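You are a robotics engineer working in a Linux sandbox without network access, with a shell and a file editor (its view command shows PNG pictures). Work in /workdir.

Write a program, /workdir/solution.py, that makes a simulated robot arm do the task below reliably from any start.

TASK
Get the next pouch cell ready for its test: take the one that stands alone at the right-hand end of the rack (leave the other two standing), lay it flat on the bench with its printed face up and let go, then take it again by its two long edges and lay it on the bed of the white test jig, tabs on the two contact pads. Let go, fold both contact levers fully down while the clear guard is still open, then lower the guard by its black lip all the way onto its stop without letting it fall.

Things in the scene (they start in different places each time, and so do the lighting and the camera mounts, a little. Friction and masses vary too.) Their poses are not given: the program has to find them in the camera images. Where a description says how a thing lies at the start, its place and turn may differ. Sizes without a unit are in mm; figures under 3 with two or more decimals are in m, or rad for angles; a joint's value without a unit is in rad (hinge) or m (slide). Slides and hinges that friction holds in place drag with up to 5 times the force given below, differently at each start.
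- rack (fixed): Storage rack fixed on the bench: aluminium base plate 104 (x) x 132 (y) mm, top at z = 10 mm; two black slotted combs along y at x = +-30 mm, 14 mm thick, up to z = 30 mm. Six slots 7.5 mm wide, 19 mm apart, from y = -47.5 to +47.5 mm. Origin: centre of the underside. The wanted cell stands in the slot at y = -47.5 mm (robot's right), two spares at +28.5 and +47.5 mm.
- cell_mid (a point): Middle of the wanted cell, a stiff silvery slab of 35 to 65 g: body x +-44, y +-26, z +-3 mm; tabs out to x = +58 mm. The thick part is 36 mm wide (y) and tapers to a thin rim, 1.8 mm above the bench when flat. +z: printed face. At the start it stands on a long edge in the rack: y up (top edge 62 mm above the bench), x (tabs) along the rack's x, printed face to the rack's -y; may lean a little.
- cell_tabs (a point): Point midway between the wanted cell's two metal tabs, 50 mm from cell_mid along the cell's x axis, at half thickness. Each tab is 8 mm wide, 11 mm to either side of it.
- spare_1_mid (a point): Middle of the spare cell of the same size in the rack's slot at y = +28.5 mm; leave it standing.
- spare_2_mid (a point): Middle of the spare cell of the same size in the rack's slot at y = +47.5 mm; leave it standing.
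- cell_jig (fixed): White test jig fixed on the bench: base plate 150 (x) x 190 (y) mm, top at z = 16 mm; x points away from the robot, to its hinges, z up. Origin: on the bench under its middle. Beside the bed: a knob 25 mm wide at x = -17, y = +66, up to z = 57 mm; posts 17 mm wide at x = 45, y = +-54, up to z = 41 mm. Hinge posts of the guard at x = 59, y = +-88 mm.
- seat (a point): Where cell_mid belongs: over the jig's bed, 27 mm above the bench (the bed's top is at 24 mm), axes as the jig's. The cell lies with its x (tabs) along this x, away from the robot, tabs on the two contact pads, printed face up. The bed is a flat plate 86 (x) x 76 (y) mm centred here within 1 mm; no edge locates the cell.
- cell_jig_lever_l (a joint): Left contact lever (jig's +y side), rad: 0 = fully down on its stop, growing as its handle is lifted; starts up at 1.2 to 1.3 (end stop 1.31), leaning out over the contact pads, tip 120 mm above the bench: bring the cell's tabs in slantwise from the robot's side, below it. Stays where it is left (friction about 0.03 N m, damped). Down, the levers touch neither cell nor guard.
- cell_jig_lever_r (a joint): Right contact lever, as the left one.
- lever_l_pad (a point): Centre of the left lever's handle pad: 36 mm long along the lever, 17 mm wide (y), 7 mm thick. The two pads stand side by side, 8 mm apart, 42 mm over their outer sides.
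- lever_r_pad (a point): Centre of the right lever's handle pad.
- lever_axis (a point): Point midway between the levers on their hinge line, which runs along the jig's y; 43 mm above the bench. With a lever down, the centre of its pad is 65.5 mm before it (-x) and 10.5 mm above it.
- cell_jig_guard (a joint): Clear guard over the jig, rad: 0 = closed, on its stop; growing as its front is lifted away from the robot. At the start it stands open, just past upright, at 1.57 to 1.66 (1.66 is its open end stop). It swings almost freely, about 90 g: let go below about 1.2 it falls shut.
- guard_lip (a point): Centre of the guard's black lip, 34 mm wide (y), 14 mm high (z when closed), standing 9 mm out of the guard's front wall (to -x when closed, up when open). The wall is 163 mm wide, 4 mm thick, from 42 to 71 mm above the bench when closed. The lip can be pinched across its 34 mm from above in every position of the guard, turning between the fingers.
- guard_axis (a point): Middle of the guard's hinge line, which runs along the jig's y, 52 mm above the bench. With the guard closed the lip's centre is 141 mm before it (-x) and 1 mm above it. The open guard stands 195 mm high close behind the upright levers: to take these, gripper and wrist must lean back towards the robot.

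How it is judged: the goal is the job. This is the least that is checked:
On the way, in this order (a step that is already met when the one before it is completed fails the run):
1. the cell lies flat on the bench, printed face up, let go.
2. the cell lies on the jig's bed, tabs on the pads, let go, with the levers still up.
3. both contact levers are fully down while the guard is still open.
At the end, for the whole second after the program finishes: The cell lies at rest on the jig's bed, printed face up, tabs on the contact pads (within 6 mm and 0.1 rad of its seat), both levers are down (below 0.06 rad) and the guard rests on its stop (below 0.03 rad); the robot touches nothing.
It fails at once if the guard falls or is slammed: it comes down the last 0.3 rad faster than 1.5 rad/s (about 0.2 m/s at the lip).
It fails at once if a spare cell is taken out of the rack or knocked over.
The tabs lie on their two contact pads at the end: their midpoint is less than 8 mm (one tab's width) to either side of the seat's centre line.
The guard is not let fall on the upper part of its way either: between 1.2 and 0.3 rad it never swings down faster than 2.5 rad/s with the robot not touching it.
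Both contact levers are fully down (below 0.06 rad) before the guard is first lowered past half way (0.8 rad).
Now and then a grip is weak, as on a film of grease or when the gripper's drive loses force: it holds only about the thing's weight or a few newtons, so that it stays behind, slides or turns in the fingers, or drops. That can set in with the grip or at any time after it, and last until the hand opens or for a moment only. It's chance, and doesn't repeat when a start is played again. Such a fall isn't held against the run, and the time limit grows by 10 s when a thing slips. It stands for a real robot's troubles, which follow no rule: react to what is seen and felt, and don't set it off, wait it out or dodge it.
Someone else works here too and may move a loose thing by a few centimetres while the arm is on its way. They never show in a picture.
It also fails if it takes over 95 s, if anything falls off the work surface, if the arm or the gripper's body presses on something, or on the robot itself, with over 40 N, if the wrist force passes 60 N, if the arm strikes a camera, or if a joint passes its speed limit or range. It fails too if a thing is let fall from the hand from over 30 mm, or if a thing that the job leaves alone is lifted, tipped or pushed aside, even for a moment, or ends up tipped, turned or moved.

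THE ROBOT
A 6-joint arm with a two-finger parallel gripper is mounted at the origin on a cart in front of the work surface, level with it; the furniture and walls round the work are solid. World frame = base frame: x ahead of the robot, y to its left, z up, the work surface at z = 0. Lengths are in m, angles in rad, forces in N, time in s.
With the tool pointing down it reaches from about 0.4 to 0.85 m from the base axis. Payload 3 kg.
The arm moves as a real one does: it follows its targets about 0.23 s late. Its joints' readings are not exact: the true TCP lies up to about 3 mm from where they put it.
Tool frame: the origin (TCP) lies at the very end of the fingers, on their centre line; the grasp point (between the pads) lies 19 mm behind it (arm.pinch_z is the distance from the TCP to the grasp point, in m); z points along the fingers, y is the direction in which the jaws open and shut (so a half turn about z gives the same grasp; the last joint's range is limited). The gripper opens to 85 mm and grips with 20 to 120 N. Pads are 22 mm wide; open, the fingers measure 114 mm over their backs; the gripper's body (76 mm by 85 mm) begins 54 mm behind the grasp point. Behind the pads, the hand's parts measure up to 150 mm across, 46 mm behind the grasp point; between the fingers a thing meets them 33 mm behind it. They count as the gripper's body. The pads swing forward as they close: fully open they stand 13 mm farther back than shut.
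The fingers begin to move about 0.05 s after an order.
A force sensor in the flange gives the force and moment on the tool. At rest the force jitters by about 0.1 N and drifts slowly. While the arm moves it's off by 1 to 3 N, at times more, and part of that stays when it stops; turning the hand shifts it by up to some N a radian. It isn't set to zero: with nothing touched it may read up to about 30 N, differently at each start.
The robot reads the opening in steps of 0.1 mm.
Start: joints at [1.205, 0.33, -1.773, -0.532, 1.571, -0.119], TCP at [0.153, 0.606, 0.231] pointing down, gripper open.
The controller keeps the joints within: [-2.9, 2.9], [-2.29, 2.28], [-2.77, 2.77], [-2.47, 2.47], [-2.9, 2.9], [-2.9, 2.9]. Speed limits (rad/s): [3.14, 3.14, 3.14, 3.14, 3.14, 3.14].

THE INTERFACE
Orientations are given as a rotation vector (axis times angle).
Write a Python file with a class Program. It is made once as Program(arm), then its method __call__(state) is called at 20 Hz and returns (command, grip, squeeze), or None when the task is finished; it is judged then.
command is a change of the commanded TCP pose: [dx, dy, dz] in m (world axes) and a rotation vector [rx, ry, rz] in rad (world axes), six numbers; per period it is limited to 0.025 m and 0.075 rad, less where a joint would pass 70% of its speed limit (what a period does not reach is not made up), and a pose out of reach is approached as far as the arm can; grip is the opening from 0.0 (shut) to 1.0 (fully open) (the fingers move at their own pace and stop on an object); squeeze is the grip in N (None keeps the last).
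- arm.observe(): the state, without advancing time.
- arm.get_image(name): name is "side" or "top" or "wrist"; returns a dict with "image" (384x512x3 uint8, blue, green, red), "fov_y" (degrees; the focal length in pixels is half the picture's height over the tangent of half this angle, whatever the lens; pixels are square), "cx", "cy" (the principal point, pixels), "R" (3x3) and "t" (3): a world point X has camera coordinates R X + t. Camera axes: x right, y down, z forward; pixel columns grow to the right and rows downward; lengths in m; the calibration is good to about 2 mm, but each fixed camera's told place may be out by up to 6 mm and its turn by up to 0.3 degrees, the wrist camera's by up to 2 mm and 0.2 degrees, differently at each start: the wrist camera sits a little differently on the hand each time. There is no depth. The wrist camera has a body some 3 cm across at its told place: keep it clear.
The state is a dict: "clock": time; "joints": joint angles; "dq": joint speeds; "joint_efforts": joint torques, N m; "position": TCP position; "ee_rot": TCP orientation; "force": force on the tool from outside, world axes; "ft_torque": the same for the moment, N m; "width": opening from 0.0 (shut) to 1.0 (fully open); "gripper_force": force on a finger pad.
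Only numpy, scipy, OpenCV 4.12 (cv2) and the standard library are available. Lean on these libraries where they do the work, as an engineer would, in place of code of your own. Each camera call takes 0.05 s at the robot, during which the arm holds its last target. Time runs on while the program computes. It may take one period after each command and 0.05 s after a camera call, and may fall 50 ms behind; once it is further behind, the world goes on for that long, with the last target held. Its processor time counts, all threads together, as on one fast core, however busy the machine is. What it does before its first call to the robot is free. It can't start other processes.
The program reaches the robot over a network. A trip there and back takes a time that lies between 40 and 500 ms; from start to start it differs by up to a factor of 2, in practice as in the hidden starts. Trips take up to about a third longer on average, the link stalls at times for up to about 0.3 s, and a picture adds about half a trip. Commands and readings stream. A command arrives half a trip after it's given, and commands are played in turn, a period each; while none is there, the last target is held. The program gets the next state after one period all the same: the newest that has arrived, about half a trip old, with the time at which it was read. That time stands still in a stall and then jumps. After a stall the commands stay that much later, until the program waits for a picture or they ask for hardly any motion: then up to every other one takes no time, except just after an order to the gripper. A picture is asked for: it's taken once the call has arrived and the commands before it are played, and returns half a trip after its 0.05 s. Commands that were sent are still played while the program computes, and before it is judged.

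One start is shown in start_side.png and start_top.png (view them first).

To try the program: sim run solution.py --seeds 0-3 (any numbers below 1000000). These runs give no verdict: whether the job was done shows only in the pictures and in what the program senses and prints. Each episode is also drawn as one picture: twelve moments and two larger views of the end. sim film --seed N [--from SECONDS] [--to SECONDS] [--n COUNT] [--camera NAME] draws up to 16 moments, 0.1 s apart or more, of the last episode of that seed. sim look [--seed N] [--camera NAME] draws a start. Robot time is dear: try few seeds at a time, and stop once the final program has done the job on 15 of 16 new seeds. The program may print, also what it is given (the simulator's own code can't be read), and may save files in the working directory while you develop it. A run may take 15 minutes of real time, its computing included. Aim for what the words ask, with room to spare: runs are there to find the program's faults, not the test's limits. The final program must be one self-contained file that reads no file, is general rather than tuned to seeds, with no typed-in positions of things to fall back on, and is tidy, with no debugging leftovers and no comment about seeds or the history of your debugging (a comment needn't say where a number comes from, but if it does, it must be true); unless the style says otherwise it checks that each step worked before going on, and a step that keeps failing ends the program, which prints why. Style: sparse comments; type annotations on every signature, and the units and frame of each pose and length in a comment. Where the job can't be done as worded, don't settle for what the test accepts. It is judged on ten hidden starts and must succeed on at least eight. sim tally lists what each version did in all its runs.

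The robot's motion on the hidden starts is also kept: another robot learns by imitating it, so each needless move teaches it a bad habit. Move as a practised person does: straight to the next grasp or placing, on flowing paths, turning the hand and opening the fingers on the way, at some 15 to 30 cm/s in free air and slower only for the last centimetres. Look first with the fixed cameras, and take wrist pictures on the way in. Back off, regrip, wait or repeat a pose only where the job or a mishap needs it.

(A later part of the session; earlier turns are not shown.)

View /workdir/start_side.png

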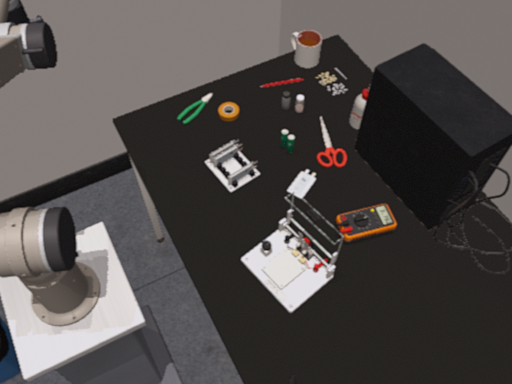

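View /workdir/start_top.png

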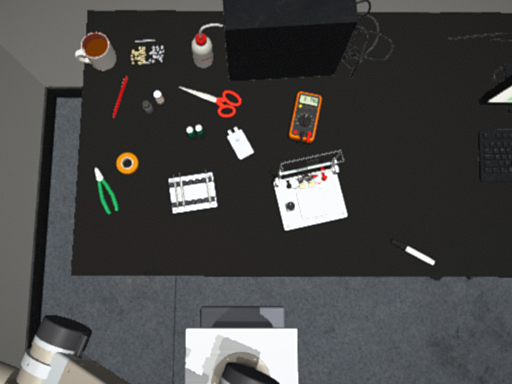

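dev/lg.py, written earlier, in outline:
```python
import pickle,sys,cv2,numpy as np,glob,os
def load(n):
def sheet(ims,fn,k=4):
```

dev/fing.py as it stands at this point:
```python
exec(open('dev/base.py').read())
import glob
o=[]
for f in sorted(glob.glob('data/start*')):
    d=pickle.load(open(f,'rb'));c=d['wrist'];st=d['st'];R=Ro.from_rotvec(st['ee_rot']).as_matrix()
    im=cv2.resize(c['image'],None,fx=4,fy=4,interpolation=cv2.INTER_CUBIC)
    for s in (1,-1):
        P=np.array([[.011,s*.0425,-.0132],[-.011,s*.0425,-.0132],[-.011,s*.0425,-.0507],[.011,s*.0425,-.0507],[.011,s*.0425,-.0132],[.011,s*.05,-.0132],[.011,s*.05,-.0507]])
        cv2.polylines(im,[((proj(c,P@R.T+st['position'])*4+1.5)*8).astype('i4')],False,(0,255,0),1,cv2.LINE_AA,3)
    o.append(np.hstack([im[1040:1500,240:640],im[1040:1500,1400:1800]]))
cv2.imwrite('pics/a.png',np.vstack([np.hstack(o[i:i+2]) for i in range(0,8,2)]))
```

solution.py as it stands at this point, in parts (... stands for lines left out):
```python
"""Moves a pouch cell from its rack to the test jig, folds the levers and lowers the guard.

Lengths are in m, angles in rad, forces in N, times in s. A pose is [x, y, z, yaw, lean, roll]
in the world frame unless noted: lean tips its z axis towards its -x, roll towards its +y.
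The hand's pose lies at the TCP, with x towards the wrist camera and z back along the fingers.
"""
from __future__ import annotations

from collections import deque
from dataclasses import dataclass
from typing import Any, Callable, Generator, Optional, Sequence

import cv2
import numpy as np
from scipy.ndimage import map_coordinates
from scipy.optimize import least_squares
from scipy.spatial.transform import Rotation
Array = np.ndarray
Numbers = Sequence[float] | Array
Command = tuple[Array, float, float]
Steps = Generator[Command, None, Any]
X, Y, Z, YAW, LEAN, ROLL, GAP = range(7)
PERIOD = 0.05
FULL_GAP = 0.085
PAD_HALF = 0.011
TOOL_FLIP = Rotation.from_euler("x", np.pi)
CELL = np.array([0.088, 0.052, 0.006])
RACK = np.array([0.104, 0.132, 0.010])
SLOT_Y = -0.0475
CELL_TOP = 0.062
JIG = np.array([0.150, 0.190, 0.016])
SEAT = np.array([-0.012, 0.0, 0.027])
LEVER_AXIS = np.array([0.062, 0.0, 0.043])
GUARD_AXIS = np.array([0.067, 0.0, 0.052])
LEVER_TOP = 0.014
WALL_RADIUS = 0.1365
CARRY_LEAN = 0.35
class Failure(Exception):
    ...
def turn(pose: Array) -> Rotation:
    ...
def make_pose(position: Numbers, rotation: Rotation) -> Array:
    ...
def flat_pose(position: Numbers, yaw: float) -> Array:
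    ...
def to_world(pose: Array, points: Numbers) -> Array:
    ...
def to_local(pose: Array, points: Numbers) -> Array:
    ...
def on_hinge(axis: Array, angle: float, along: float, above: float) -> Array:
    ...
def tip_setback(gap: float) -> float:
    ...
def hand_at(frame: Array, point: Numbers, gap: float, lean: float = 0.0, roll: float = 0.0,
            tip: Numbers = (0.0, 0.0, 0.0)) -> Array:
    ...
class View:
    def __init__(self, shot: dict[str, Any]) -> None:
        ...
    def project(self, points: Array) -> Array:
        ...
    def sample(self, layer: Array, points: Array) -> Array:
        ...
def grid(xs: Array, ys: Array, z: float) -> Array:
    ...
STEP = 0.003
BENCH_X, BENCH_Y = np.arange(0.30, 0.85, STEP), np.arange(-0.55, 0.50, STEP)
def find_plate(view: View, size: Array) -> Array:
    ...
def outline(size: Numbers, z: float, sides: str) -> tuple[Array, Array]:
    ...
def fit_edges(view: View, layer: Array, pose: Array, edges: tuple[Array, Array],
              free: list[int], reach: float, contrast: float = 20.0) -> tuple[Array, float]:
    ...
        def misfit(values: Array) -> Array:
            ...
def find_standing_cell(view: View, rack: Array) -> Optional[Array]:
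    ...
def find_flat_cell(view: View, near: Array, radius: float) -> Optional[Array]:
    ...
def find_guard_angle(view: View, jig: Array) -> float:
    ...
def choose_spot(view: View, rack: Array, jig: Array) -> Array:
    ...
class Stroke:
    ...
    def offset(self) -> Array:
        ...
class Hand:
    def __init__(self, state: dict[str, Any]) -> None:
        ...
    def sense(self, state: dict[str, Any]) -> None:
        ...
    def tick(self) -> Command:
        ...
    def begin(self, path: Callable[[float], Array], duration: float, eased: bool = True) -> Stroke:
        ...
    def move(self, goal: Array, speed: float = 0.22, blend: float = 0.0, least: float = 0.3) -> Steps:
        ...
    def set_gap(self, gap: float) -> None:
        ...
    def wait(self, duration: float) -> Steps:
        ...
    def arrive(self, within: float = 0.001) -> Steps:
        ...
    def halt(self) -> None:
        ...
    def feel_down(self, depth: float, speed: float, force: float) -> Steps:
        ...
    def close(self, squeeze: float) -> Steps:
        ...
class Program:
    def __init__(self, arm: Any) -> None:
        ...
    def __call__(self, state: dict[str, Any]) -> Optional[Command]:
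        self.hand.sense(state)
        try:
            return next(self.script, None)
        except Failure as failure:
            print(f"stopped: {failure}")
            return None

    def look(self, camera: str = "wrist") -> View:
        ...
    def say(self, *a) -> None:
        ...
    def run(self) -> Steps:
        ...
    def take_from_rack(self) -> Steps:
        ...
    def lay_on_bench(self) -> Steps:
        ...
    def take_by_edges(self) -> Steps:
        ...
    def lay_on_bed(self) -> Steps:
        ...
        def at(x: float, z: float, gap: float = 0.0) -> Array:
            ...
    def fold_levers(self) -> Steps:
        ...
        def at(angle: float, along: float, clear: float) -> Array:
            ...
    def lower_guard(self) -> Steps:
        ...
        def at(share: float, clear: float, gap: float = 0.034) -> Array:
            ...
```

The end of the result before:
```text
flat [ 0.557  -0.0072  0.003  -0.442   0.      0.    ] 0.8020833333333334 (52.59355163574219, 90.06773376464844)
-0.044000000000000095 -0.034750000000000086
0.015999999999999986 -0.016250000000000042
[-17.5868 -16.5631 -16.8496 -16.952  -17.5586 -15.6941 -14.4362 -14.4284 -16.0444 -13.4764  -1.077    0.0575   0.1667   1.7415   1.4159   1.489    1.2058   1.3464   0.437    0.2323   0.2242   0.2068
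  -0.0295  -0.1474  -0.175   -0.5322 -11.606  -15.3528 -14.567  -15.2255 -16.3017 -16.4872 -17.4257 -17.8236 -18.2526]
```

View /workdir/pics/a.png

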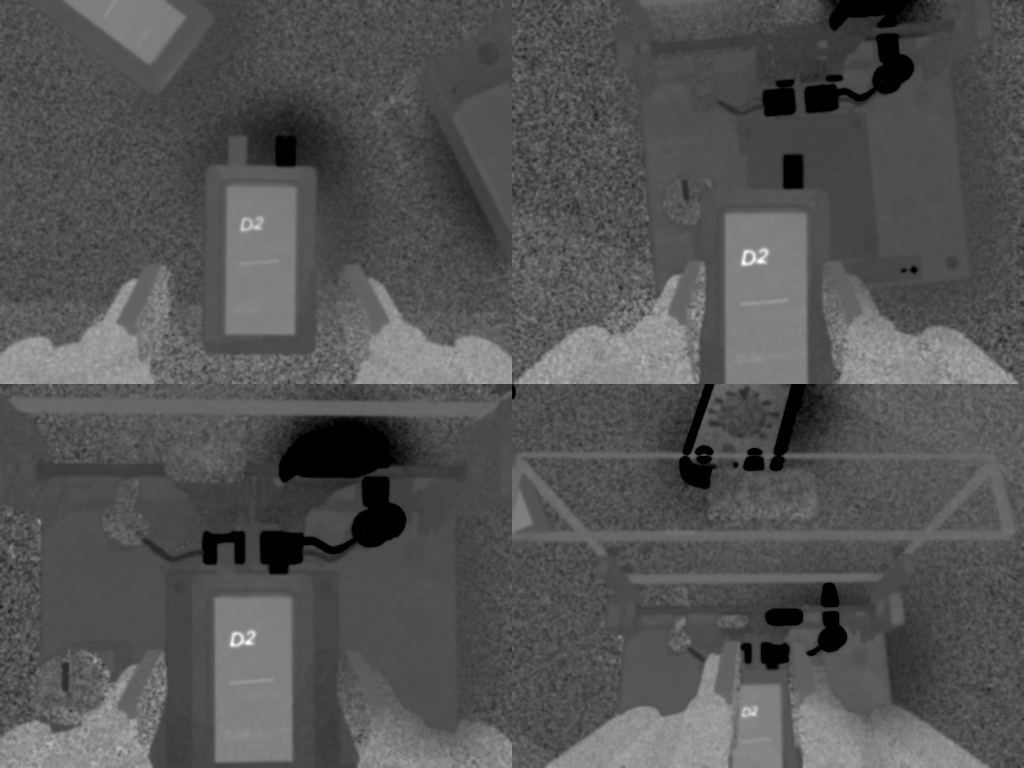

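```bash
cd /workdir; cat > solution.py <<'E'
"""Moves a pouch cell from its rack to the test jig, folds the levers and lowers the guard.

Units are m, rad, N and s throughout. A pose is [x, y, z, yaw, lean, roll] in the world frame
unless noted: lean tips its z axis towards its -x, roll towards its +y. The hand frame lies at
the TCP, x towards the wrist camera, z back along the fingers. A hand goal is the hand's pose
followed by the gap between the pads. The rack and jig frames lie on the bench under the
middle of their base plates, the cell frame in the middle of the cell with x towards the tabs.
"""
from __future__ import annotations

from collections import deque
from dataclasses import dataclass
from functools import cached_property, partial
from typing import Any, Callable, Generator, Optional, Sequence

import cv2
import numpy as np
from scipy.ndimage import map_coordinates
from scipy.optimize import least_squares
from scipy.spatial.transform import Rotation

Array = np.ndarray
Numbers = Sequence[float] | Array
Edges = tuple[Array, Array]  # points (m) and outward normals, in a thing's own frame
Command = tuple[Array, float, float]
Steps = Generator[Command, None, Any]
X, Y, Z, YAW, LEAN, ROLL, GAP = range(7)
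UP = np.eye(7)[Z]

PERIOD = 0.05  # s
TRIES = 6

# Arm, m: shoulder height, upper arm, forearm, sideways offset, wrist link, wrist to TCP.
SHOULDER, UPPER_ARM, FOREARM, OFFSET, WRIST, TOOL = 0.2755, 0.3619, 0.3148, 0.0742, 0.2320, 0.2269
WRIST_BEND_LIMIT = -2.43  # rad, fourth joint
JOINT_SPEED = 1.8  # rad/s
TOOL_FLIP = Rotation.from_euler("x", np.pi)
FULL_GAP = 0.085  # m
NEAR_CORNER, FAR_CORNER = (-0.011, 0.0, 0.0), (0.011, 0.0, 0.0)  # of the fingertips, m, hand frame
PAD_IMAGE_OFFSET = np.array([-0.0006, -0.0002, 0.0024])  # seen less modelled pads, m, hand frame

CELL = np.array([0.088, 0.052, 0.006])  # size, m, cell frame
LABEL = np.array([0.070, 0.032, 0.003])  # size and height, m, cell frame
COPPER_TAB = np.array([0.051, -0.011, 0.0])  # m, cell frame
RACK = np.array([0.104, 0.132, 0.010])  # base plate, m, rack frame
SLOT_TOP = np.array([0.0, -0.0475, 0.062])  # middle of the standing cell's top edge, m, rack frame
JIG = np.array([0.150, 0.190, 0.016])  # base plate, m, jig frame
SEAT = np.array([-0.012, 0.0, 0.027])  # m, jig frame
LEVER_AXIS = np.array([0.062, 0.0, 0.043])  # m, jig frame
LEVER_TOP = 0.014  # m, top of a lowered lever's pad above its axis
GUARD_AXIS = np.array([0.067, 0.0, 0.052])  # m, jig frame
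WALL_RADIUS = 0.1365  # m, from the guard's axis to the outside of its front wall

CARRY_LEAN = 0.35  # rad, keeps the wrist camera clear of the open guard
EDGE_GAP = 0.066  # m, opening round the cell's long edges
EDGE_GRIP = np.array([-0.005, 0.0, -0.0022])  # near fingertip corners, m, cell frame

MAP_STEP = 0.003  # m
MAP_X, MAP_Y = np.arange(0.30, 0.85, MAP_STEP), np.arange(-0.55, 0.50, MAP_STEP)  # m, world


class Failure(Exception):
    """The job cannot go on."""


class Mishap(Exception):
    """A step went wrong and can be tried again."""


def turn(pose: Array) -> Rotation:
    return Rotation.from_euler("ZYX", [pose[YAW], -pose[LEAN], -pose[ROLL]])


def make_pose(position: Numbers, rotation: Rotation) -> Array:
    return np.r_[position, rotation.as_euler("ZYX") * [1, -1, -1]]


def flat_pose(position: Numbers, yaw: float) -> Array:
    return np.r_[position, yaw, 0.0, 0.0]


def to_world(pose: Array, points: Numbers) -> Array:
    return np.asarray(points) @ turn(pose).as_matrix().T + pose[:3]


def to_local(pose: Array, points: Numbers) -> Array:
    return (np.asarray(points) - pose[:3]) @ turn(pose).as_matrix()


def compose(frame: Array, local: Array) -> Array:
    """World pose of a pose given in `frame`."""
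    return make_pose(to_world(frame, local[:3]), turn(frame) * turn(local))


def relative(frame: Array, pose: Array) -> Array:
    """A world pose expressed in `frame`."""
    return make_pose(to_local(frame, pose[:3]), turn(frame).inv() * turn(pose))


def wrap(angle: float) -> float:
    return (angle + np.pi) % (2 * np.pi) - np.pi


def grid(xs: Array, ys: Array, z: float) -> Array:
    x, y = np.meshgrid(xs, ys, indexing="ij")
    return np.stack([x, y, np.full_like(x, z)], axis=-1)


def on_hinge(axis: Array, angle: float, along: float, above: float) -> Array:
    """Jig-frame point (m) of a hinged part, `along` before and `above` its axis when shut."""
    c, s = np.cos(angle), np.sin(angle)
    return axis + np.array([s * above - c * along, 0.0, s * along + c * above])


def joint_angles(pose: Array) -> Array:
    """Joint angles (rad) for a hand pose."""
    front, left, back = turn(pose).as_matrix().T
    wrist = pose[:3] + TOOL * back
    base = np.arctan2(wrist[Y], wrist[X]) - np.arcsin(OFFSET / np.hypot(wrist[X], wrist[Y]))
    out, side = np.array([[np.cos(base), np.sin(base), 0], [-np.sin(base), np.cos(base), 0]])
    link = np.cross(side, back)
    link /= np.linalg.norm(link)
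    joint = wrist - WRIST * link
    reach, rise = joint @ out, joint[Z] - SHOULDER
    cosine = (reach ** 2 + rise ** 2 - UPPER_ARM ** 2 - FOREARM ** 2) / (2 * UPPER_ARM * FOREARM)
    elbow = np.arccos(np.clip(cosine, -1, 1))
    shoulder = np.arctan2(reach, rise) - np.arctan2(
        FOREARM * np.sin(elbow), UPPER_ARM + FOREARM * np.cos(elbow))
    bend = np.arctan2(link @ out, link[Z]) - shoulder - elbow
    return np.array([base, shoulder, -elbow, bend, np.arccos(back @ side),
                     np.arctan2(link @ left, link @ front)])


def tip_setback(gap: float) -> float:
    """How far (m) the fingertips stand behind the TCP at an opening (m)."""
    return 0.0572 - np.sqrt(0.0575 ** 2 - (gap / 2 - 0.0055) ** 2)


def hand_at(frame: Array, point: Numbers, gap: float, lean: float = 0.0, roll: float = 0.0,
            tip: Numbers = (0.0, 0.0, 0.0)) -> Array:
    """Hand goal that puts `tip` (m, hand axes, from the fingertips) at `point` (m, in `frame`).

    The lean is cut back where the wrist cannot bend that far.
    """
    for tried in lean - np.arange(0.0, 0.8, 0.005):
        pose = compose(frame, np.r_[point, 0.0, tried, roll])
        pose[:3] -= turn(pose).apply(np.add(tip, [0.0, 0.0, tip_setback(gap)]))
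        if joint_angles(pose)[3] > WRIST_BEND_LIMIT:
            return np.r_[pose, gap]
    raise Failure("a pose is out of the arm's reach")


def with_gap(goal: Array, gap: float) -> Array:
    return np.r_[goal[:GAP], gap]


class View:
    """One picture; `error` (m, camera frame) is added to its told calibration."""

    def __init__(self, shot: dict[str, Any], error: Numbers) -> None:
        self.image = shot["image"]
        self.grey = cv2.GaussianBlur(self.image.mean(axis=2, dtype=np.float32), (0, 0), 0.8)
        self.rotation, self.shift = np.array(shot["R"]), np.add(shot["t"], error)
        self.place = -self.rotation.T @ self.shift  # m, world
        self.focal = len(self.image) / 2 / np.tan(np.radians(shot["fov_y"]) / 2)
        self.centre = np.array([shot["cx"], shot["cy"]])

    @cached_property
    def light(self) -> Array:
        """0 on the dark bench, 1 on light things."""
        return np.clip((self.grey - 70) / 70, 0, 1)

    @cached_property
    def tint(self) -> Array:
        """How much bluer than the other light things a pixel is, whatever shadow falls on it."""
        blue, _, red = cv2.split(cv2.GaussianBlur(self.image.astype(np.float32), (0, 0), 1.2))
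        tint = 400 * (blue - red) / (blue + red + 60)
        lit = self.grey > 55
        return np.where(lit, tint - np.percentile(tint[lit], 30), 0).astype(np.float32)

    @cached_property
    def label(self) -> Array:
        """The tint without handwriting, copper or red parts."""
        return cv2.morphologyEx(np.clip(self.tint, -6, 30), cv2.MORPH_OPEN, np.ones((9, 9), np.uint8))

    def project(self, points: Array) -> Array:
        seen = points @ self.rotation.T + self.shift
        return seen[..., :2] / seen[..., 2:] * self.focal + self.centre

    def sample(self, layer: Array, points: Array) -> Array:
        """Values of a layer at a grid of world points (m)."""
        return cv2.remap(layer, self.project(points).astype(np.float32), None, cv2.INTER_LINEAR)


class Rectangle:
    """Templates of a rectangle that is lighter than its surround; all lengths in m."""

    def __init__(self, size: Array, band: float, step: float, yaws: Array) -> None:
        self.yaws = yaws
        span = int((np.hypot(*size[:2]) / 2 + band) / step)
        offsets = grid(*[np.arange(-span, span + 1) * step] * 2, 0.0)
        self.templates = []
        for yaw in yaws:
            local = to_local(flat_pose(np.zeros(3), yaw), offsets)
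            outside = (np.abs(local) - size / 2)[..., :2].max(axis=-1)
            rim, around = (-band < outside) & (outside < 0), (0 < outside) & (outside < band)
            self.templates.append((rim / rim.sum() - around / around.sum()).astype(np.float32))

    def search(self, values: Array, points: Array) -> tuple[Array, float]:
        """Best pose and its contrast in `values`, sampled at a grid of world `points`."""
        padded = np.pad(values, len(self.templates[0]) // 2)
        peaks = [cv2.minMaxLoc(cv2.matchTemplate(padded, template, cv2.TM_CCORR))
                 for template in self.templates]
        best = int(np.argmax([peak[1] for peak in peaks]))
        _, contrast, _, (column, row) = peaks[best]
        return flat_pose(points[row, column], self.yaws[best]), contrast


LABEL_STEP = 0.002  # m
LABEL_SHAPE = Rectangle(LABEL, 0.006, LABEL_STEP, np.arange(-np.pi / 2, np.pi / 2, 0.1))
RACK_SHAPE, JIG_SHAPE = (Rectangle(size, 0.012, MAP_STEP, np.arange(-1.0, 1.01, 0.04))
                         for size in (RACK, JIG))


def outline(size: Array, sides: str) -> Edges:
    """The far, near, left or right sides of a rectangle of size[:2] at height size[2] (m)."""
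    directions = {"f": [1, 0, 0], "n": [-1, 0, 0], "l": [0, 1, 0], "r": [0, -1, 0]}
    normals = np.repeat([directions[side] for side in sides], 24, axis=0)
    along = np.tile(np.linspace(-0.88, 0.88, 24), len(sides))[:, None] * normals[:, [1, 0, 2]]
    return (normals + along) * size / 2 + [0, 0, size[2]], normals


def fit_edges(view: View, layer: Array, pose: Array, edges: Edges, free: Sequence[int],
              reach: float, contrast: float = 20.0) -> tuple[Array, float]:
    """Moves the `free` parts of a pose until its edges lie where `layer` drops off outwards.

    Edges are sought within `reach` pixels. Returns the pose and the share of them that fit.
    """
    points, normals = edges
    pose, free = pose.copy(), list(free)
    for span in (reach, 4.0):
        pixels = view.project(to_world(pose, points))
        across = view.project(to_world(pose, points + 0.001 * normals)) - pixels
        across /= np.linalg.norm(across, axis=1, keepdims=True)
        steps = np.arange(-span - 1.5, span + 1.6, 0.25)
        rays = pixels[:, None] + across[:, None] * steps[:, None]
        profile = map_coordinates(layer, [rays[..., 1], rays[..., 0]], order=1, cval=np.nan)
        drop = np.nan_to_num(profile[:, :-12] - profile[:, 12:])
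        found = drop.max(axis=1) > contrast
        if found.sum() < 12:
            return pose, 0.0
        edge = pixels + across * steps[drop.argmax(axis=1) + 6, None]

        def misfit(values: Array) -> Array:
            pose[free] = values
            return ((view.project(to_world(pose, points)) - edge) * across).sum(axis=1)[found]

        fit = least_squares(misfit, pose[free], loss="cauchy", f_scale=span / 5, x_scale="jac",
                            ftol=1e-3, max_nfev=15)
        errors = misfit(fit.x)
    return pose, float((np.abs(errors) < 1.5).sum() / len(points))


def wrist_camera_error(view: View, hand: Array) -> Array:
    """Error of the wrist camera's told place (m, camera frame), from the fully open pads."""
    tip, half = tip_setback(FULL_GAP), FULL_GAP / 2
    rows = []  # point (m) and outward normal, hand frame
    for side in (1, -1):
        rows += [[x, side * half, tip, 0, -side, 0] for x in np.linspace(-0.008, 0.008, 10)]
        rows += [[-0.011, side * half, tip + z, 0, -side, 0] for z in np.linspace(0.003, 0.022, 10)]
        rows += [[0.011, side * y, tip, 1, 0, 0] for y in np.linspace(0.0430, 0.0442, 4)]
    expected = compose(hand, flat_pose(PAD_IMAGE_OFFSET, 0.0))
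    seen, support = fit_edges(view, -view.grey, expected, np.hsplit(np.array(rows), 2), (X, Y, Z), 10)
    error = view.rotation @ (seen - expected)[:3]
    print("cam", error.round(4), support)
    return error if support > 0.5 and np.linalg.norm(error) < 0.004 else np.zeros(3)


def find_plate(view: View, shape: Rectangle, size: Array, name: str) -> Array:
    points = grid(MAP_X, MAP_Y, size[Z])
    pose, contrast = shape.search(view.sample(view.light, points), points)
    if contrast < 0.4:
        raise Failure(f"the top camera does not show the {name}")
    return flat_pose([pose[X], pose[Y], 0.0], pose[YAW])


def on_map(layer: Array, points: Array) -> Array:
    """Values of a bench map under world points (m)."""
    cells = [(points[..., X] - MAP_X[0]) / MAP_STEP, (points[..., Y] - MAP_Y[0]) / MAP_STEP]
    return map_coordinates(layer, cells, order=1)


def choose_spot(taken: Array, rack: Array, jig: Array) -> Array:
    """Pose on the bench, on the way to the jig, with room to lay the cell down and retake it."""
    room = cv2.distanceTransform((~taken).astype(np.uint8), cv2.DIST_L2, 3) * MAP_STEP
    spots = grid(np.arange(0.50, 0.63, 0.01), np.arange(jig[Y], rack[Y], 0.01), 0.0).reshape(-1, 3)
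    way = np.linalg.norm(spots - rack[:3], axis=1) + np.linalg.norm(spots - jig[:3], axis=1)
    # Discs that cover the cell and the tilted hand: centres and radii, m, spot frame.
    centres = np.array([[0.0, 0.0, 0.0], [0.03, 0.0, 0.0], [0.0, 0.06, 0.0], [0.0, 0.11, 0.0]])
    radii = np.array([0.075, 0.05, 0.05, 0.04])
    yaws = np.arange(-0.5, 0.21, 0.1)
    scores = []
    for yaw in yaws:
        discs = spots[:, None] + to_world(flat_pose(np.zeros(3), yaw), centres)
        clearance = (on_map(room, discs) - radii).min(axis=1)
        turning = abs(yaw - (rack[YAW] + jig[YAW]) / 2)
        scores.append(np.minimum(clearance, 0.035) - 0.1 * way - 0.03 * turning)
    row, column = np.unravel_index(np.argmax(scores), np.shape(scores))
    return flat_pose(spots[column], yaws[row])


def find_standing_cell(view: View, rack: Array) -> Optional[Array]:
    """Middle of the cell's top edge (m, rack frame), from its near corner against the bench."""
    camera = to_local(rack, view.place)
    shrink = (camera[Z] - SLOT_TOP[Z]) / (camera[Z] - RACK[Z])
    plate_edge = camera[X] - (camera[X] + RACK[X] / 2 + 0.002) * shrink
    xs = np.arange(-0.075, max(plate_edge, -0.06), 0.0005)
    points = grid(xs, SLOT_TOP[Y] + np.arange(-0.012, 0.012, 0.0005), SLOT_TOP[Z])
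    light = view.sample(view.grey, to_world(rack, points)) > 80
    rows = np.flatnonzero(light.sum(axis=1) >= 2)[:6]
    if len(rows) < 6:
        return None
    corner = points[rows][light[rows]]
    return np.array([corner[:, X].min() + CELL[X] / 2, corner[:, Y].mean(), SLOT_TOP[Z]])


def fit_label(view: View, cell: Array, free: Sequence[int], reach: float = 8.0) -> Optional[Array]:
    cell, support = fit_edges(view, view.label, cell, outline(LABEL, "fnlr"), free, reach, 4.0)
    print("   label", cell.round(4), round(support, 2))
    return cell if support > 0.55 else None


def find_lying_cell(view: View, near: Array, radius: float, clutter: Array) -> Optional[Array]:
    """Pose of the cell if it lies printed face up within `radius` (m) of `near` (m, world)."""
    offsets = np.arange(-radius - 0.04, radius + 0.04, LABEL_STEP)
    points = grid(near[X] + offsets, near[Y] + offsets, near[Z] + LABEL[Z])
    values = view.sample(view.label, points) * (on_map(clutter, points) == 0)
    cell, contrast = LABEL_SHAPE.search(values, points)
    print("   search", cell.round(4), round(contrast, 1))
    if contrast < 5:
        return None
    cell[Z] = near[Z]
    cell = fit_label(view, cell, (X, Y, Z, YAW), 12.0)
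    if cell is None:
        return None
    ahead, behind = view.sample(view.tint, to_world(cell, [[COPPER_TAB, -COPPER_TAB]]))[0]
    if behind < min(ahead, -10):
        cell[YAW] = wrap(cell[YAW] + np.pi)
    return fit_label(view, cell, range(6))


def find_open_guard(view: View, jig: Array) -> Optional[float]:
    """The guard's angle (rad), from the two bright edges of its front wall."""
    angles = np.arange(1.15, 1.72, 0.004)
    ys = np.outer(np.r_[-0.078:-0.03:20j, 0.03:0.078:20j], [0, 1, 0])  # m, jig frame
    ridges = cv2.morphologyEx(view.grey, cv2.MORPH_TOPHAT, np.ones((11, 1), np.uint8))
    score = np.zeros(len(angles))
    for above in (-0.010, 0.018):
        lines = [on_hinge(GUARD_AXIS, angle, WALL_RADIUS - 0.001, above) + ys for angle in angles]
        score += np.percentile(view.sample(ridges, to_world(jig, lines)), 30, axis=1)
    print("   guard", angles[score.argmax()], score.max(), np.median(score))
    return float(angles[score.argmax()]) if score.max() > 30 else None


def levers_look_down(view: View, jig: Array) -> bool:
    """Whether the black and the red pad both hide the light cell where they belong."""
    centre = on_hinge(LEVER_AXIS, 0.0, 0.0655, LEVER_TOP)
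    patch = grid(np.linspace(-0.012, 0.012, 9), np.linspace(-0.004, 0.004, 3), 0.0) + centre
    green = np.ascontiguousarray(view.image[..., 1])
    left, right, between = (view.sample(green, to_world(jig, patch + [0, y, 0]))
                            for y in (0.0125, -0.0125, 0.0))
    print("   levers", np.percentile(left, 85), np.percentile(right, 85), np.median(between[:, 1]))
    return max(np.percentile(left, 85), np.percentile(right, 85)) < 0.8 * np.median(between[:, 1])


@dataclass
class Stroke:
    """A piece of motion: `path` maps 0..1 to a hand goal. Strokes that overlap add up."""

    path: Callable[[float], Array]
    duration: float
    elapsed: float = 0.0

    def advance(self, time: float) -> Array:
        shares = np.minimum(np.array([self.elapsed, self.elapsed + time]) / self.duration, 1.0)
        before, after = shares ** 2 * (3 - 2 * shares)
        return self.path(after) - self.path(before)


class Hand:
    """Streams smooth motion to the arm and keeps its latest readings."""

    def __init__(self, state: dict[str, Any]) -> None:
        self.forces: deque[Array] = deque(maxlen=7)
        self.clock = -1.0
        self.sense(state)
        self.sent = np.r_[self.pose, FULL_GAP]  # hand goal last sent to the arm
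        self.target = self.sent.copy()  # hand goal to send next
        self.goal = self.sent.copy()  # hand goal once all strokes have ended
        self.strokes: list[Stroke] = []
        self.squeeze = 20.0
        self.empty_gap = -1.0  # m; a narrower gap means that the thing held is lost

    def sense(self, state: dict[str, Any]) -> None:
        self.fresh = state["clock"] > self.clock
        self.clock = state["clock"]
        self.pose = make_pose(state["position"], Rotation.from_rotvec(state["ee_rot"]) * TOOL_FLIP)
        self.gap = state["width"] * FULL_GAP
        self.pad_force = state["gripper_force"]
        self.force = np.array(state["force"])
        self.forces.append(self.force)

    def tick(self) -> Command:
        """The next command, slowed where the controller would cut it short."""
        if self.gap < self.empty_gap:
            raise Mishap("the grip was lost")
        step = sum((stroke.advance(PERIOD) for stroke in self.strokes), np.zeros(7))
        swing = np.abs(joint_angles(self.target + step) - joint_angles(self.target)).max()
        excess = max(1.0, swing / (JOINT_SPEED * PERIOD), np.linalg.norm(step[:3]) / 0.02,
                     np.linalg.norm(step[3:6]) / 0.065)
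        for stroke in self.strokes:
            self.target += stroke.advance(PERIOD / excess)
            stroke.elapsed += PERIOD / excess
        self.strokes = [stroke for stroke in self.strokes if stroke.elapsed < stroke.duration]
        spin = (turn(self.target) * turn(self.sent).inv()).as_rotvec()
        command = np.r_[self.target[:3] - self.sent[:3], spin]
        self.sent = self.target.copy()
        return command, float(np.clip(self.target[GAP] / FULL_GAP, 0.0, 1.0)), self.squeeze

    def begin(self, path: Callable[[float], Array], duration: float) -> Stroke:
        self.strokes.append(Stroke(path, duration))
        self.goal = self.goal + path(1.0) - path(0.0)
        return self.strokes[-1]

    def nudge(self, change: Array) -> None:
        self.target, self.goal = self.target + change, self.goal + change

    def halt(self) -> None:
        self.strokes, self.goal = [], self.target.copy()

    def move(self, goal: Array, speed: float = 0.2, blend: float = 0.0) -> Steps:
        """Goes to a hand goal at a mean speed (m/s); the last share `blend` overlaps what follows."""
        change = goal - self.goal
        duration = max(np.linalg.norm(change[:3]) / speed, np.linalg.norm(change[3:6]) / 0.8, 0.3)
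        stroke = self.begin(partial(np.multiply, change), duration)
        while stroke.elapsed < duration * (1 - blend):
            yield self.tick()

    def arrive(self, within: float) -> Steps:
        """Lets the lagging arm come `within` (m) of the goal."""
        for _ in range(30):
            if not self.strokes and np.linalg.norm(self.pose[:3] - self.goal[:3]) < within:
                return
            yield self.tick()

    def feel_down(self, depth: float, speed: float, force: float) -> Steps:
        """Creeps down by up to `depth` (m); returns the TCP's height (m, world) at a touch."""
        unloaded = np.median(self.forces, axis=0)[Z]
        floor = self.goal[Z] - depth
        patience = 12
        while patience and self.pose[Z] > floor + 0.001:
            push = self.force[Z] - unloaded
            if push > force and (self.pad_force > 0.3 or push > 2 * force):
                self.halt()
                self.nudge((self.pose[Z] - self.target[Z]) * UP)
                return self.pose[Z]
            if self.fresh and self.goal[Z] > floor:
                self.nudge(-speed * PERIOD * UP)
            elif self.fresh:
                patience -= 1
            yield self.tick()
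        return None

    def open(self, gap: float) -> None:
        self.empty_gap = -1.0
        self.nudge(with_gap(np.zeros(7), gap - self.goal[GAP]))

    def release(self, gap: float) -> Steps:
        """Opens to `gap` (m) and returns as soon as the fingers move."""
        held = self.gap
        self.open(gap)
        for _ in range(20):
            yield self.tick()
            if self.gap > held + 0.002:
                return

    def grasp(self, squeeze: float, least: float, most: float) -> Steps:
        """Closes on a thing that should read between `least` and `most` wide (m)."""
        self.squeeze = squeeze
        self.open(0.0)
        gaps: deque[float] = deque(maxlen=2)
        for _ in range(40):
            yield self.tick()
            if self.fresh:
                gaps.append(self.gap)
            if self.gap < least or (len(gaps) == 2 and np.ptp(gaps) < 0.0005 and self.pad_force > 10):
                break
        print("   gap", round(self.clock, 2), round(self.gap, 4), round(self.pad_force, 1))
        if not least < self.gap < most:
            raise Mishap(f"the fingers closed to {1000 * self.gap:.0f} mm")
        self.empty_gap = least


class Program:
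    def __init__(self, arm: Any) -> None:
        self.arm = arm
        self.hand = Hand(arm.observe())
        self.camera_error = np.zeros(3)  # m, wrist camera frame
        self.level = 0.0  # m, height of the bench in the arm's readings
        self.laid_on_bench = False
        self.script = self.run()

    def __call__(self, state: dict[str, Any]) -> Optional[Command]:
        self.hand.sense(state)
        try:
            return next(self.script, None)
        except Failure as failure:
            print(f"stopped: {failure}")
            return None

    def look(self) -> View:
        return View(self.arm.get_image("wrist"), self.camera_error)

    def say(self, *a) -> None:
        print(round(self.hand.clock, 2), *[np.round(x, 4) if not isinstance(x, (str, type(None))) else x for x in a])

    def run(self) -> Steps:
        self.survey()
        yield from self.seat_cell()
        yield from self.shut_jig()
        print("done")

    def survey(self) -> None:
        top = View(self.arm.get_image("top"), np.zeros(3))
        self.camera_error = wrist_camera_error(self.look(), self.hand.pose)
        self.rack = find_plate(top, RACK_SHAPE, RACK, "rack")
        self.jig = find_plate(top, JIG_SHAPE, JIG, "jig")
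        points = grid(MAP_X, MAP_Y, 0.0)
        value = top.sample(top.image.max(axis=2), points)
        things = value > np.median(value) + 45
        plates, surround = (np.any([(np.abs(to_local(pose, points)) < size / 2 + margin).all(axis=-1)
                                    for pose, size in ((self.rack, RACK), (self.jig, JIG))], axis=0)
                            for margin in (0.005, 0.03))
        self.clutter = cv2.dilate((things & ~surround).astype(np.float32), np.ones((5, 5), np.uint8))
        self.spot = choose_spot(things | plates, self.rack, self.jig)
        self.say("coarse", self.rack[:4], self.jig[:4], self.spot[:4])

    def seat_cell(self) -> Steps:
        cell = None
        for attempt in range(TRIES):
            try:
                if cell is None and not self.laid_on_bench:
                    cell = yield from self.fetch_from_rack()
                elif cell is None:
                    cell = yield from self.search_below()
                cell, in_hand = yield from self.take_by_edges(cell)
                if self.laid_on_bench and abs(cell[YAW] - self.jig[YAW]) < np.pi / 2:
                    cell = yield from self.lay_on_bed(in_hand)
                else:
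                    cell = yield from self.put_back(in_hand)
                if self.is_seated(cell):
                    return
                print("the cell is not on its seat yet")
            except Mishap as mishap:
                print(f"{self.hand.clock} cell: {mishap}")
                cell = None
                self.hand.halt()
                yield from self.hand.release(max(self.hand.gap + 0.015, 0.03))
                yield from self.hand.move(self.hand.goal + 0.04 * UP, 0.12, blend=0.4)
        raise Failure(f"the cell was not seated in {TRIES} tries")

    def is_seated(self, cell: Array) -> bool:
        local = relative(self.jig, cell)
        self.say("seated", local[:3] - SEAT, local[3:])
        return np.linalg.norm((local[:3] - SEAT)[:2]) < 0.0035 and np.abs(local[3:]).max() < 0.05

    def fetch_from_rack(self) -> Steps:
        """Lays the cell on the bench if it stands in its slot; returns its pose once it lies."""
        hand = self.hand
        yield from hand.move(hand_at(self.rack, SLOT_TOP + [0.015, 0.0, 0.06], 0.04), 0.22)
        yield from hand.arrive(0.035)
        view = self.look()
        rack, support = fit_edges(view, view.grey, self.rack, outline(RACK, "fnr"), (X, Y, YAW), 26)
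        if support < 0.4:
            raise Mishap("the wrist camera does not show the rack")
        self.rack = rack
        top = find_standing_cell(view, rack)
        self.say("rack", rack[:4], support, top, to_local(rack, view.place), fit_edges(view, view.grey, rack, outline(RACK, "fnlr"), (X, Y, Z, YAW), 5)[0][Z])
        if top is None:
            return (yield from self.search_below())
        top[Y] = (top[Y] + SLOT_TOP[Y]) / 2
        depth = 0.018  # m of the cell between the pads
        yield from hand.move(hand_at(rack, top + [0.0, 0.0, 0.02], 0.034), 0.15, blend=0.6)
        yield from hand.move(hand_at(rack, top - [0.0, 0.0, depth], 0.026), 0.08)
        yield from hand.arrive(0.004)
        yield from hand.grasp(25, 0.0025, 0.009)
        yield from hand.move(hand.goal + 0.038 * UP, 0.07, blend=0.25)
        yield from self.tip_onto_bench(CELL[Y] - depth)
        return (yield from self.look_from_above(self.spot + [0, 0, CELL[Z] / 2, 0, 0, 0], 0.06))

    def tip_onto_bench(self, overhang: float) -> Steps:
        """Stands the tilted cell on its free edge and lowers it on the withdrawing finger."""
        hand, roll = self.hand, 0.85
        foot = np.array([0.0, -CELL[Y] / 2, 0.0])  # where the free edge lands, m, spot frame
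        over = partial(hand_at, self.spot, gap=0.0, roll=roll, tip=(0.0, 0.0, -overhang))
        yield from hand.move(over(foot + [0.0, 0.0, 0.055]), 0.17, blend=0.35)
        yield from hand.move(over(foot + [0.0, 0.0, 0.009]), 0.08, blend=0.1)
        touch = yield from hand.feel_down(0.007, 0.015, 4.0)
        self.say("foot", touch, hand.goal[Z])
        hand.open(0.007)
        gap = 0.034
        away = hand_at(self.spot, foot + [0.0, 0.062, 0.012], gap, roll=roll, tip=(0.0, gap / 2, 0.0))
        yield from hand.move(away, 0.035, blend=0.3)
        yield from hand.move(hand.goal + [0.0, 0.0, 0.03, 0.0, 0.0, -0.1, 0.005], 0.08, blend=0.7)

    def look_from_above(self, near: Array, height: float) -> Steps:
        """Finds the lying cell from `height` (m) above the pose `near`."""
        hover = hand_at(near, [-0.015, 0.0, height], 0.07, CARRY_LEAN, tip=NEAR_CORNER)
        yield from self.hand.move(hover)
        cell = find_lying_cell(self.look(), near, height, self.clutter)
        if cell is None:
            raise Mishap("the cell is not in sight, printed face up")
        return cell

    def search_below(self) -> Steps:
        hand = self.hand
        near = flat_pose([*hand.pose[:2], 0.015], hand.goal[YAW])
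        if to_local(self.jig, near[:3])[X] > -0.05 and abs(to_local(self.jig, near[:3])[Y]) < 0.14:
            near = compose(self.jig, flat_pose([-0.04, to_local(self.jig, near[:3])[Y], 0.015], 0.0))
        yield from hand.move(hand_at(near, [-0.015, 0.0, 0.12], 0.07, CARRY_LEAN, tip=NEAR_CORNER))
        yield from hand.arrive(0.01)
        return (yield from self.look_from_above(near, 0.12))

    def settle(self, cell: Array) -> Array:
        """The cell's pose made level, and put on the bench or the bed, if it nearly is so."""
        if np.abs(cell[LEAN:]).max() > 0.12:
            return cell
        heights = self.level + np.array([CELL[Z] / 2, SEAT[Z]])  # m, world
        height = heights[np.abs(heights - cell[Z]).argmin()]
        return flat_pose([cell[X], cell[Y], height if abs(height - cell[Z]) < 0.008 else cell[Z]], cell[YAW])

    def take_by_edges(self, cell: Array) -> Steps:
        """Lifts the lying cell; returns its last world pose and its pose in the hand frame."""
        hand = self.hand
        for _ in range(TRIES):
            cell = self.settle(cell)
            frame = cell if abs(cell[YAW]) < np.pi / 2 else compose(cell, flat_pose(np.zeros(3), np.pi))
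            around = partial(hand_at, frame, lean=CARRY_LEAN, tip=NEAR_CORNER)
            if np.linalg.norm(hand.goal[:2] - cell[:2]) > 0.04 or abs(hand.goal[YAW] - frame[YAW]) > 0.4:
                yield from hand.move(around(EDGE_GRIP + [0.0, 0.0, 0.06], EDGE_GAP), blend=0.4)
            yield from hand.move(around(EDGE_GRIP + [0.0, 0.0, 0.018], EDGE_GAP), 0.1)
            yield from hand.arrive(0.018)
            seen = find_lying_cell(self.look(), cell, 0.05, self.clutter)
            if seen is None:
                raise Mishap("the cell has gone from where it lay")
            moved = np.linalg.norm(seen[:2] - cell[:2]) > 0.006 or abs(wrap(seen[YAW] - cell[YAW])) > 0.1
            cell = seen
            if not moved:
                break
        self.say("cell", cell)
        cell = self.settle(cell)
        on_bench = cell[Z] < self.level + CELL[Z]
        self.laid_on_bench |= on_bench
        frame = cell if abs(cell[YAW]) < np.pi / 2 else compose(cell, flat_pose(np.zeros(3), np.pi))
        around = partial(hand_at, frame, lean=CARRY_LEAN, tip=NEAR_CORNER)
        resting = around([EDGE_GRIP[X], 0.0, -CELL[Z] / 2], EDGE_GAP)  # fingertips on the support
        yield from hand.move(resting + 0.004 * UP, 0.04, blend=0.1)
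        touch = yield from hand.feel_down(0.009, 0.007, 3.0)
        rise = 0.0 if touch is None else touch - resting[Z]
        self.say("level", touch, rise)
        if on_bench:
            self.level += rise
        cell[Z] += rise
        grip = around(EDGE_GRIP, CELL[Y]) + rise * UP
        yield from hand.move(with_gap(grip, EDGE_GAP), blend=0.0)
        yield from hand.arrive(0.003)
        yield from hand.grasp(25, 0.038, 0.055)
        in_hand = relative(hand.pose, cell)
        in_hand[Y], in_hand[YAW] = 0.0, wrap(cell[YAW] - frame[YAW])
        yield from hand.move(hand.goal + 0.06 * UP, 0.1, blend=0.45)
        return cell, in_hand

    def carrying(self, in_hand: Array, cell: Array) -> Array:
        """Hand goal that holds the cell, which is at `in_hand` (hand frame), at the pose `cell`."""
        return np.r_[compose(cell, relative(in_hand, np.zeros(6))), 0.0]

    def lay_on_bed(self, in_hand: Array) -> Steps:
        """Lays the cell on its seat and lets go; returns the pose it is then seen in."""
        hand = self.hand

        def holding(back: float, above: float) -> Array:
            """Hand goal with the cell `back` from and `above` its seat (m, jig frame)."""
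            return self.carrying(in_hand, compose(self.jig, flat_pose(SEAT + [-back, 0.0, above], 0.0)))

        self.jig[Z] = self.level
        yield from hand.move(holding(0.045, 0.07))
        yield from hand.arrive(0.03)
        view = self.look()
        jig, support = fit_edges(view, view.grey, self.jig, outline(JIG, "nlr"), (X, Y, Z, YAW), 28)
        self.say("jig", jig[:4], support)
        if support < 0.4:
            raise Failure("the wrist camera does not show the jig")
        self.jig = flat_pose([jig[X], jig[Y], self.level], jig[YAW])
        holder = compose(make_pose(view.place, Rotation.from_matrix(view.rotation.T)), self.hand_in_camera)
        seen = fit_label(view, compose(holder, in_hand), range(6), 16.0)
        slip = None if seen is None else relative(compose(holder, in_hand), seen)
        self.say("slip", slip)
        if slip is None or np.abs(slip[:3]).max() > 0.008 or np.abs(slip[3:]).max() > 0.15:
            print("the cell has shifted in the fingers")
            return (yield from self.put_back(in_hand))
        in_hand = compose(in_hand, flat_pose([slip[X], slip[Y], 0.0], slip[YAW]))
        yield from hand.move(holding(0.004, 0.012), 0.12, blend=0.4)
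        yield from hand.move(holding(0.0, 0.003), 0.03)
        touch = yield from hand.feel_down(0.0045, 0.006, 2.5)
        self.say("bed", touch, holding(0, 0)[Z])
        yield from hand.release(EDGE_GAP)
        yield from hand.move(hand.goal + 0.02 * UP, 0.08, blend=0.3)
        cell = find_lying_cell(self.look(), compose(self.jig, flat_pose(SEAT, 0.0)), 0.03, self.clutter)
        if cell is None:
            raise Mishap("the cell is not on the bed")
        self.say("raw", relative(self.jig, cell))
        return self.settle(cell)

    def put_back(self, in_hand: Array) -> Steps:
        """Lays the cell on the bench, tabs turned away from the robot; returns its pose."""
        hand = self.hand
        near = self.spot + [0.0, 0.0, self.level + CELL[Z] / 2, 0.0, 0.0, 0.0]
        target = near.copy()
        if abs(in_hand[YAW]) > np.pi / 2:
            target[YAW] = np.copysign(1.4, -hand.goal[YAW])
        down = self.carrying(in_hand, target)
        yield from hand.move(down + 0.07 * UP, blend=0.3)
        yield from hand.move(down + 0.012 * UP, 0.05)
        yield from hand.feel_down(0.013, 0.01, 5.0)
        yield from hand.release(EDGE_GAP)
        yield from hand.move(hand.goal + 0.03 * UP, 0.1, blend=0.5)
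        return (yield from self.look_from_above(flat_pose(near[:3], down[YAW]), 0.06))

    def shut_jig(self) -> Steps:
        hand, levers_down = self.hand, False
        for _ in range(TRIES):
            try:
                if not levers_down:
                    yield from self.fold_levers()
                yield from hand.move(hand_at(self.jig, [-0.005, 0.0, 0.215], 0.05, 0.15), blend=0.4)
                yield from hand.move(hand_at(self.jig, [0.025, 0.0, 0.225], 0.05, 0.05), 0.1)
                view = self.look()
                self.say("cam", to_local(self.jig, view.place))
                angle = find_open_guard(view, self.jig)
                if angle is None:
                    raise Failure("the guard no longer stands open")
                levers_down = levers_look_down(view, self.jig)
                if not levers_down:
                    raise Mishap("a lever is still up")
                yield from self.lower_guard(angle)
                return
            except Mishap as mishap:
                print(f"{self.hand.clock} jig: {mishap}")
                hand.halt()
                yield from hand.release(0.05)
                yield from hand.move(hand.goal + 0.025 * UP, 0.1, blend=0.3)
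        raise Failure(f"the jig was not shut in {TRIES} tries")

    def fold_levers(self) -> Steps:
        """Hooks one fingertip behind each lever and pushes both round onto their stops."""
        hand, gap = self.hand, 0.018

        def on_levers(angle: float, along: float, clear: float) -> Array:
            """Fingertips `along` the levers and `clear` of their backs (m) at a lever angle."""
            point = on_hinge(LEVER_AXIS, angle, along, LEVER_TOP + clear)
            return hand_at(self.jig, point, gap, np.interp(angle, [0.0, 1.2], [0.3, lean]), tip=NEAR_CORNER)

        def sweep(share: float) -> Array:
            return on_levers(1.3 - 1.25 * share, 0.077 - 0.008 * share, 0.005 * (1 - share) ** 2)

        lean = hand_at(self.jig, [0.03, 0.0, 0.115], gap, 0.7, tip=NEAR_CORNER)[LEAN]
        yield from hand.move(hand_at(self.jig, [0.0, 0.0, 0.14], gap, lean - 0.1, tip=NEAR_CORNER), blend=0.4)
        yield from hand.move(on_levers(1.3, 0.092, 0.005), 0.11, blend=0.25)
        yield from hand.move(sweep(0.0), 0.04, blend=0.3)
        stroke = hand.begin(sweep, 1.4)
        while stroke.elapsed < 0.9 * stroke.duration:
            yield hand.tick()
        touch = yield from hand.feel_down(0.009, 0.007, 5.0)
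        self.say("lever", lean, touch and touch - on_levers(0.0, 0.069, 0.0)[Z])
        if touch is None or abs(touch - on_levers(0.0, 0.069, 0.0)[Z]) > 0.003:
            raise Mishap("the levers were not felt on their stops")

    def lower_guard(self, angle: float) -> Steps:
        """Pinches the lip and leads it down, yielding along the radius and the hinge."""
        hand, lip = self.hand, 0.034

        def arc(share: float) -> Array:
            point = on_hinge(GUARD_AXIS, angle + (0.03 - angle) * share, WALL_RADIUS + 0.0035,
                             0.006 - 0.007 * share)
            return hand_at(self.jig, point, lip, 0.15 * share, tip=FAR_CORNER)

        grip = with_gap(arc(0.0), 0.048)
        yield from hand.move(grip + 0.02 * UP, 0.1, blend=0.4)
        yield from hand.move(grip + .002 * UP, 0.04)
        touch = yield from hand.feel_down(0.012, 0.005, 3.0)
        self.say("wall", touch and touch - grip[Z])
        yield from hand.move(grip, 0.04)
        yield from hand.arrive(0.002)
        unloaded = hand.force
        yield from hand.grasp(20, 0.026, 0.038)
        given = np.zeros(2)  # m, outwards and along the hinge
        axes = turn(self.jig).as_matrix().T
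        stroke = hand.begin(arc, 3.0)
        while stroke.elapsed < 0.95 * stroke.duration:
            radius = to_local(self.jig, to_world(hand.pose, FAR_CORNER)) - GUARD_AXIS
            free = np.array([radius / np.linalg.norm(radius), [0.0, 1.0, 0.0]]) @ axes
            load = free @ (hand.force - unloaded)
            wanted = given + hand.fresh * 0.00018 * PERIOD * (load - np.clip(load, -2.5, 2.5))
            change = np.clip(wanted, [-0.002, -0.004], [0.003, 0.004]) - given
            given += change
            hand.nudge(np.r_[change @ free, np.zeros(4)])
            yield hand.tick()
        touch = yield from hand.feel_down(0.013, 0.007, 4.0)
        self.say("guard", given, touch and touch - arc(1.0)[Z], hand.gap)
        if touch is not None and touch > arc(1.0)[Z] + 0.004:
            raise Failure("the guard is blocked above its stop")
        yield from hand.release(0.055)
        yield from hand.move(hand.goal + np.r_[-0.015 * axes[X] + [0.0, 0.0, 0.045], np.zeros(4)], 0.1)
        yield from hand.arrive(0.015)
E
python3 - <<'E'
s=open('/workdir/solution.py').read()
s=s.replace("""        self.camera_error = wrist_camera_error(self.look(), self.hand.pose)
""","""        wrist = self.look()
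        self.camera_error = wrist_camera_error(wrist, self.hand.pose)
        self.hand_in_camera = wrist.rotation @ self.hand.pose[:3] + wrist.shift + self.camera_error, wrist.rotation @ turn(self.hand.pose).as_matrix()
""").replace("holder = compose(make_pose(view.place, Rotation.from_matrix(view.rotation.T)), self.hand_in_camera)","holder = make_pose(view.place + self.hand_in_camera[0] @ view.rotation, Rotation.from_matrix(view.rotation.T @ self.hand_in_camera[1]))")
open('/workdir/solution.py','w').write(s)
E
cat > dev/off.py <<'E'
import sys,time; sys.path.insert(0,'dev')
from lg import *
from solution import *
S,P=load('165880197')
print(max(abs(joint_angles(s[2])-s[0]['joints']).max() for s in S))
for f in sorted(glob.glob('data/start*')):
    d=pickle.load(open(f,'rb'));wrist_camera_error(View(d['wrist'],np.zeros(3)),Hand(d['st']).pose)
cl=np.zeros((len(MAP_X),len(MAP_Y)),'f4');V=[View(p[1],np.zeros(3)) for p in P]
for i in (4,5):
    t=time.time();find_lying_cell(V[i],np.array([.55,0,.003]),.05,cl);print(time.time()-t)
jig=flat_pose([.5333,-.2075,-.0016],.0466)
print(relative(jig,find_lying_cell(V[9],compose(jig,flat_pose(SEAT,0)),.03,cl)))
find_open_guard(V[12],jig);levers_look_down(V[12],jig)
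E
python3 dev/off.py
```

```text
0.00018487959210111704
cam [ 0.0001  0.     -0.0032] 0.6041666666666666
cam [ 0.0014 -0.0007 -0.0043] 0.6041666666666666
cam [ 0.0009  0.0008 -0.0011] 0.6041666666666666
cam [ 0.0013  0.0008 -0.0012] 0.5833333333333334
cam [ 0.0015 -0.0017 -0.0027] 0.5625
cam [ 0.0017 -0.0027 -0.0043] 0.5416666666666666
cam [ 0.0018  0.0002 -0.0008] 0.5625
cam [ 0.0013 -0.0006 -0.0026] 0.5833333333333334
   search [ 0.556  -0.008   0.006  -0.4708  0.      0.    ] 11.3
   label [ 0.5556 -0.0076 -0.0007 -0.4464  0.      0.    ] 0.94
   label [ 0.5558 -0.0071  0.0023 -0.4189  0.1051  0.1106] 1.0
0.11110138893127441
   search [ 0.556  -0.008   0.006  -0.4708  0.      0.    ] 12.1
   label [ 0.5557 -0.0071 -0.0001 -0.4434  0.      0.    ] 0.99
   label [ 0.556  -0.007   0.0037 -0.4345  0.1104  0.022 ] 1.0
0.07100248336791992
   search [ 0.5193 -0.2081  0.0284  0.0292  0.      0.    ] 15.6
   label [ 0.5182 -0.2081  0.0244  0.044   0.      0.    ] 0.85
   label [ 0.5188 -0.2081  0.0282  0.0484  0.0861  0.0075] 1.0
[-0.0146  0.      0.0298  0.0018  0.0861  0.0075]
   guard 1.6300000000000003 68.36679780483246 0.16787993907928467
   levers 48.0 66.49999999999999 121.0
```

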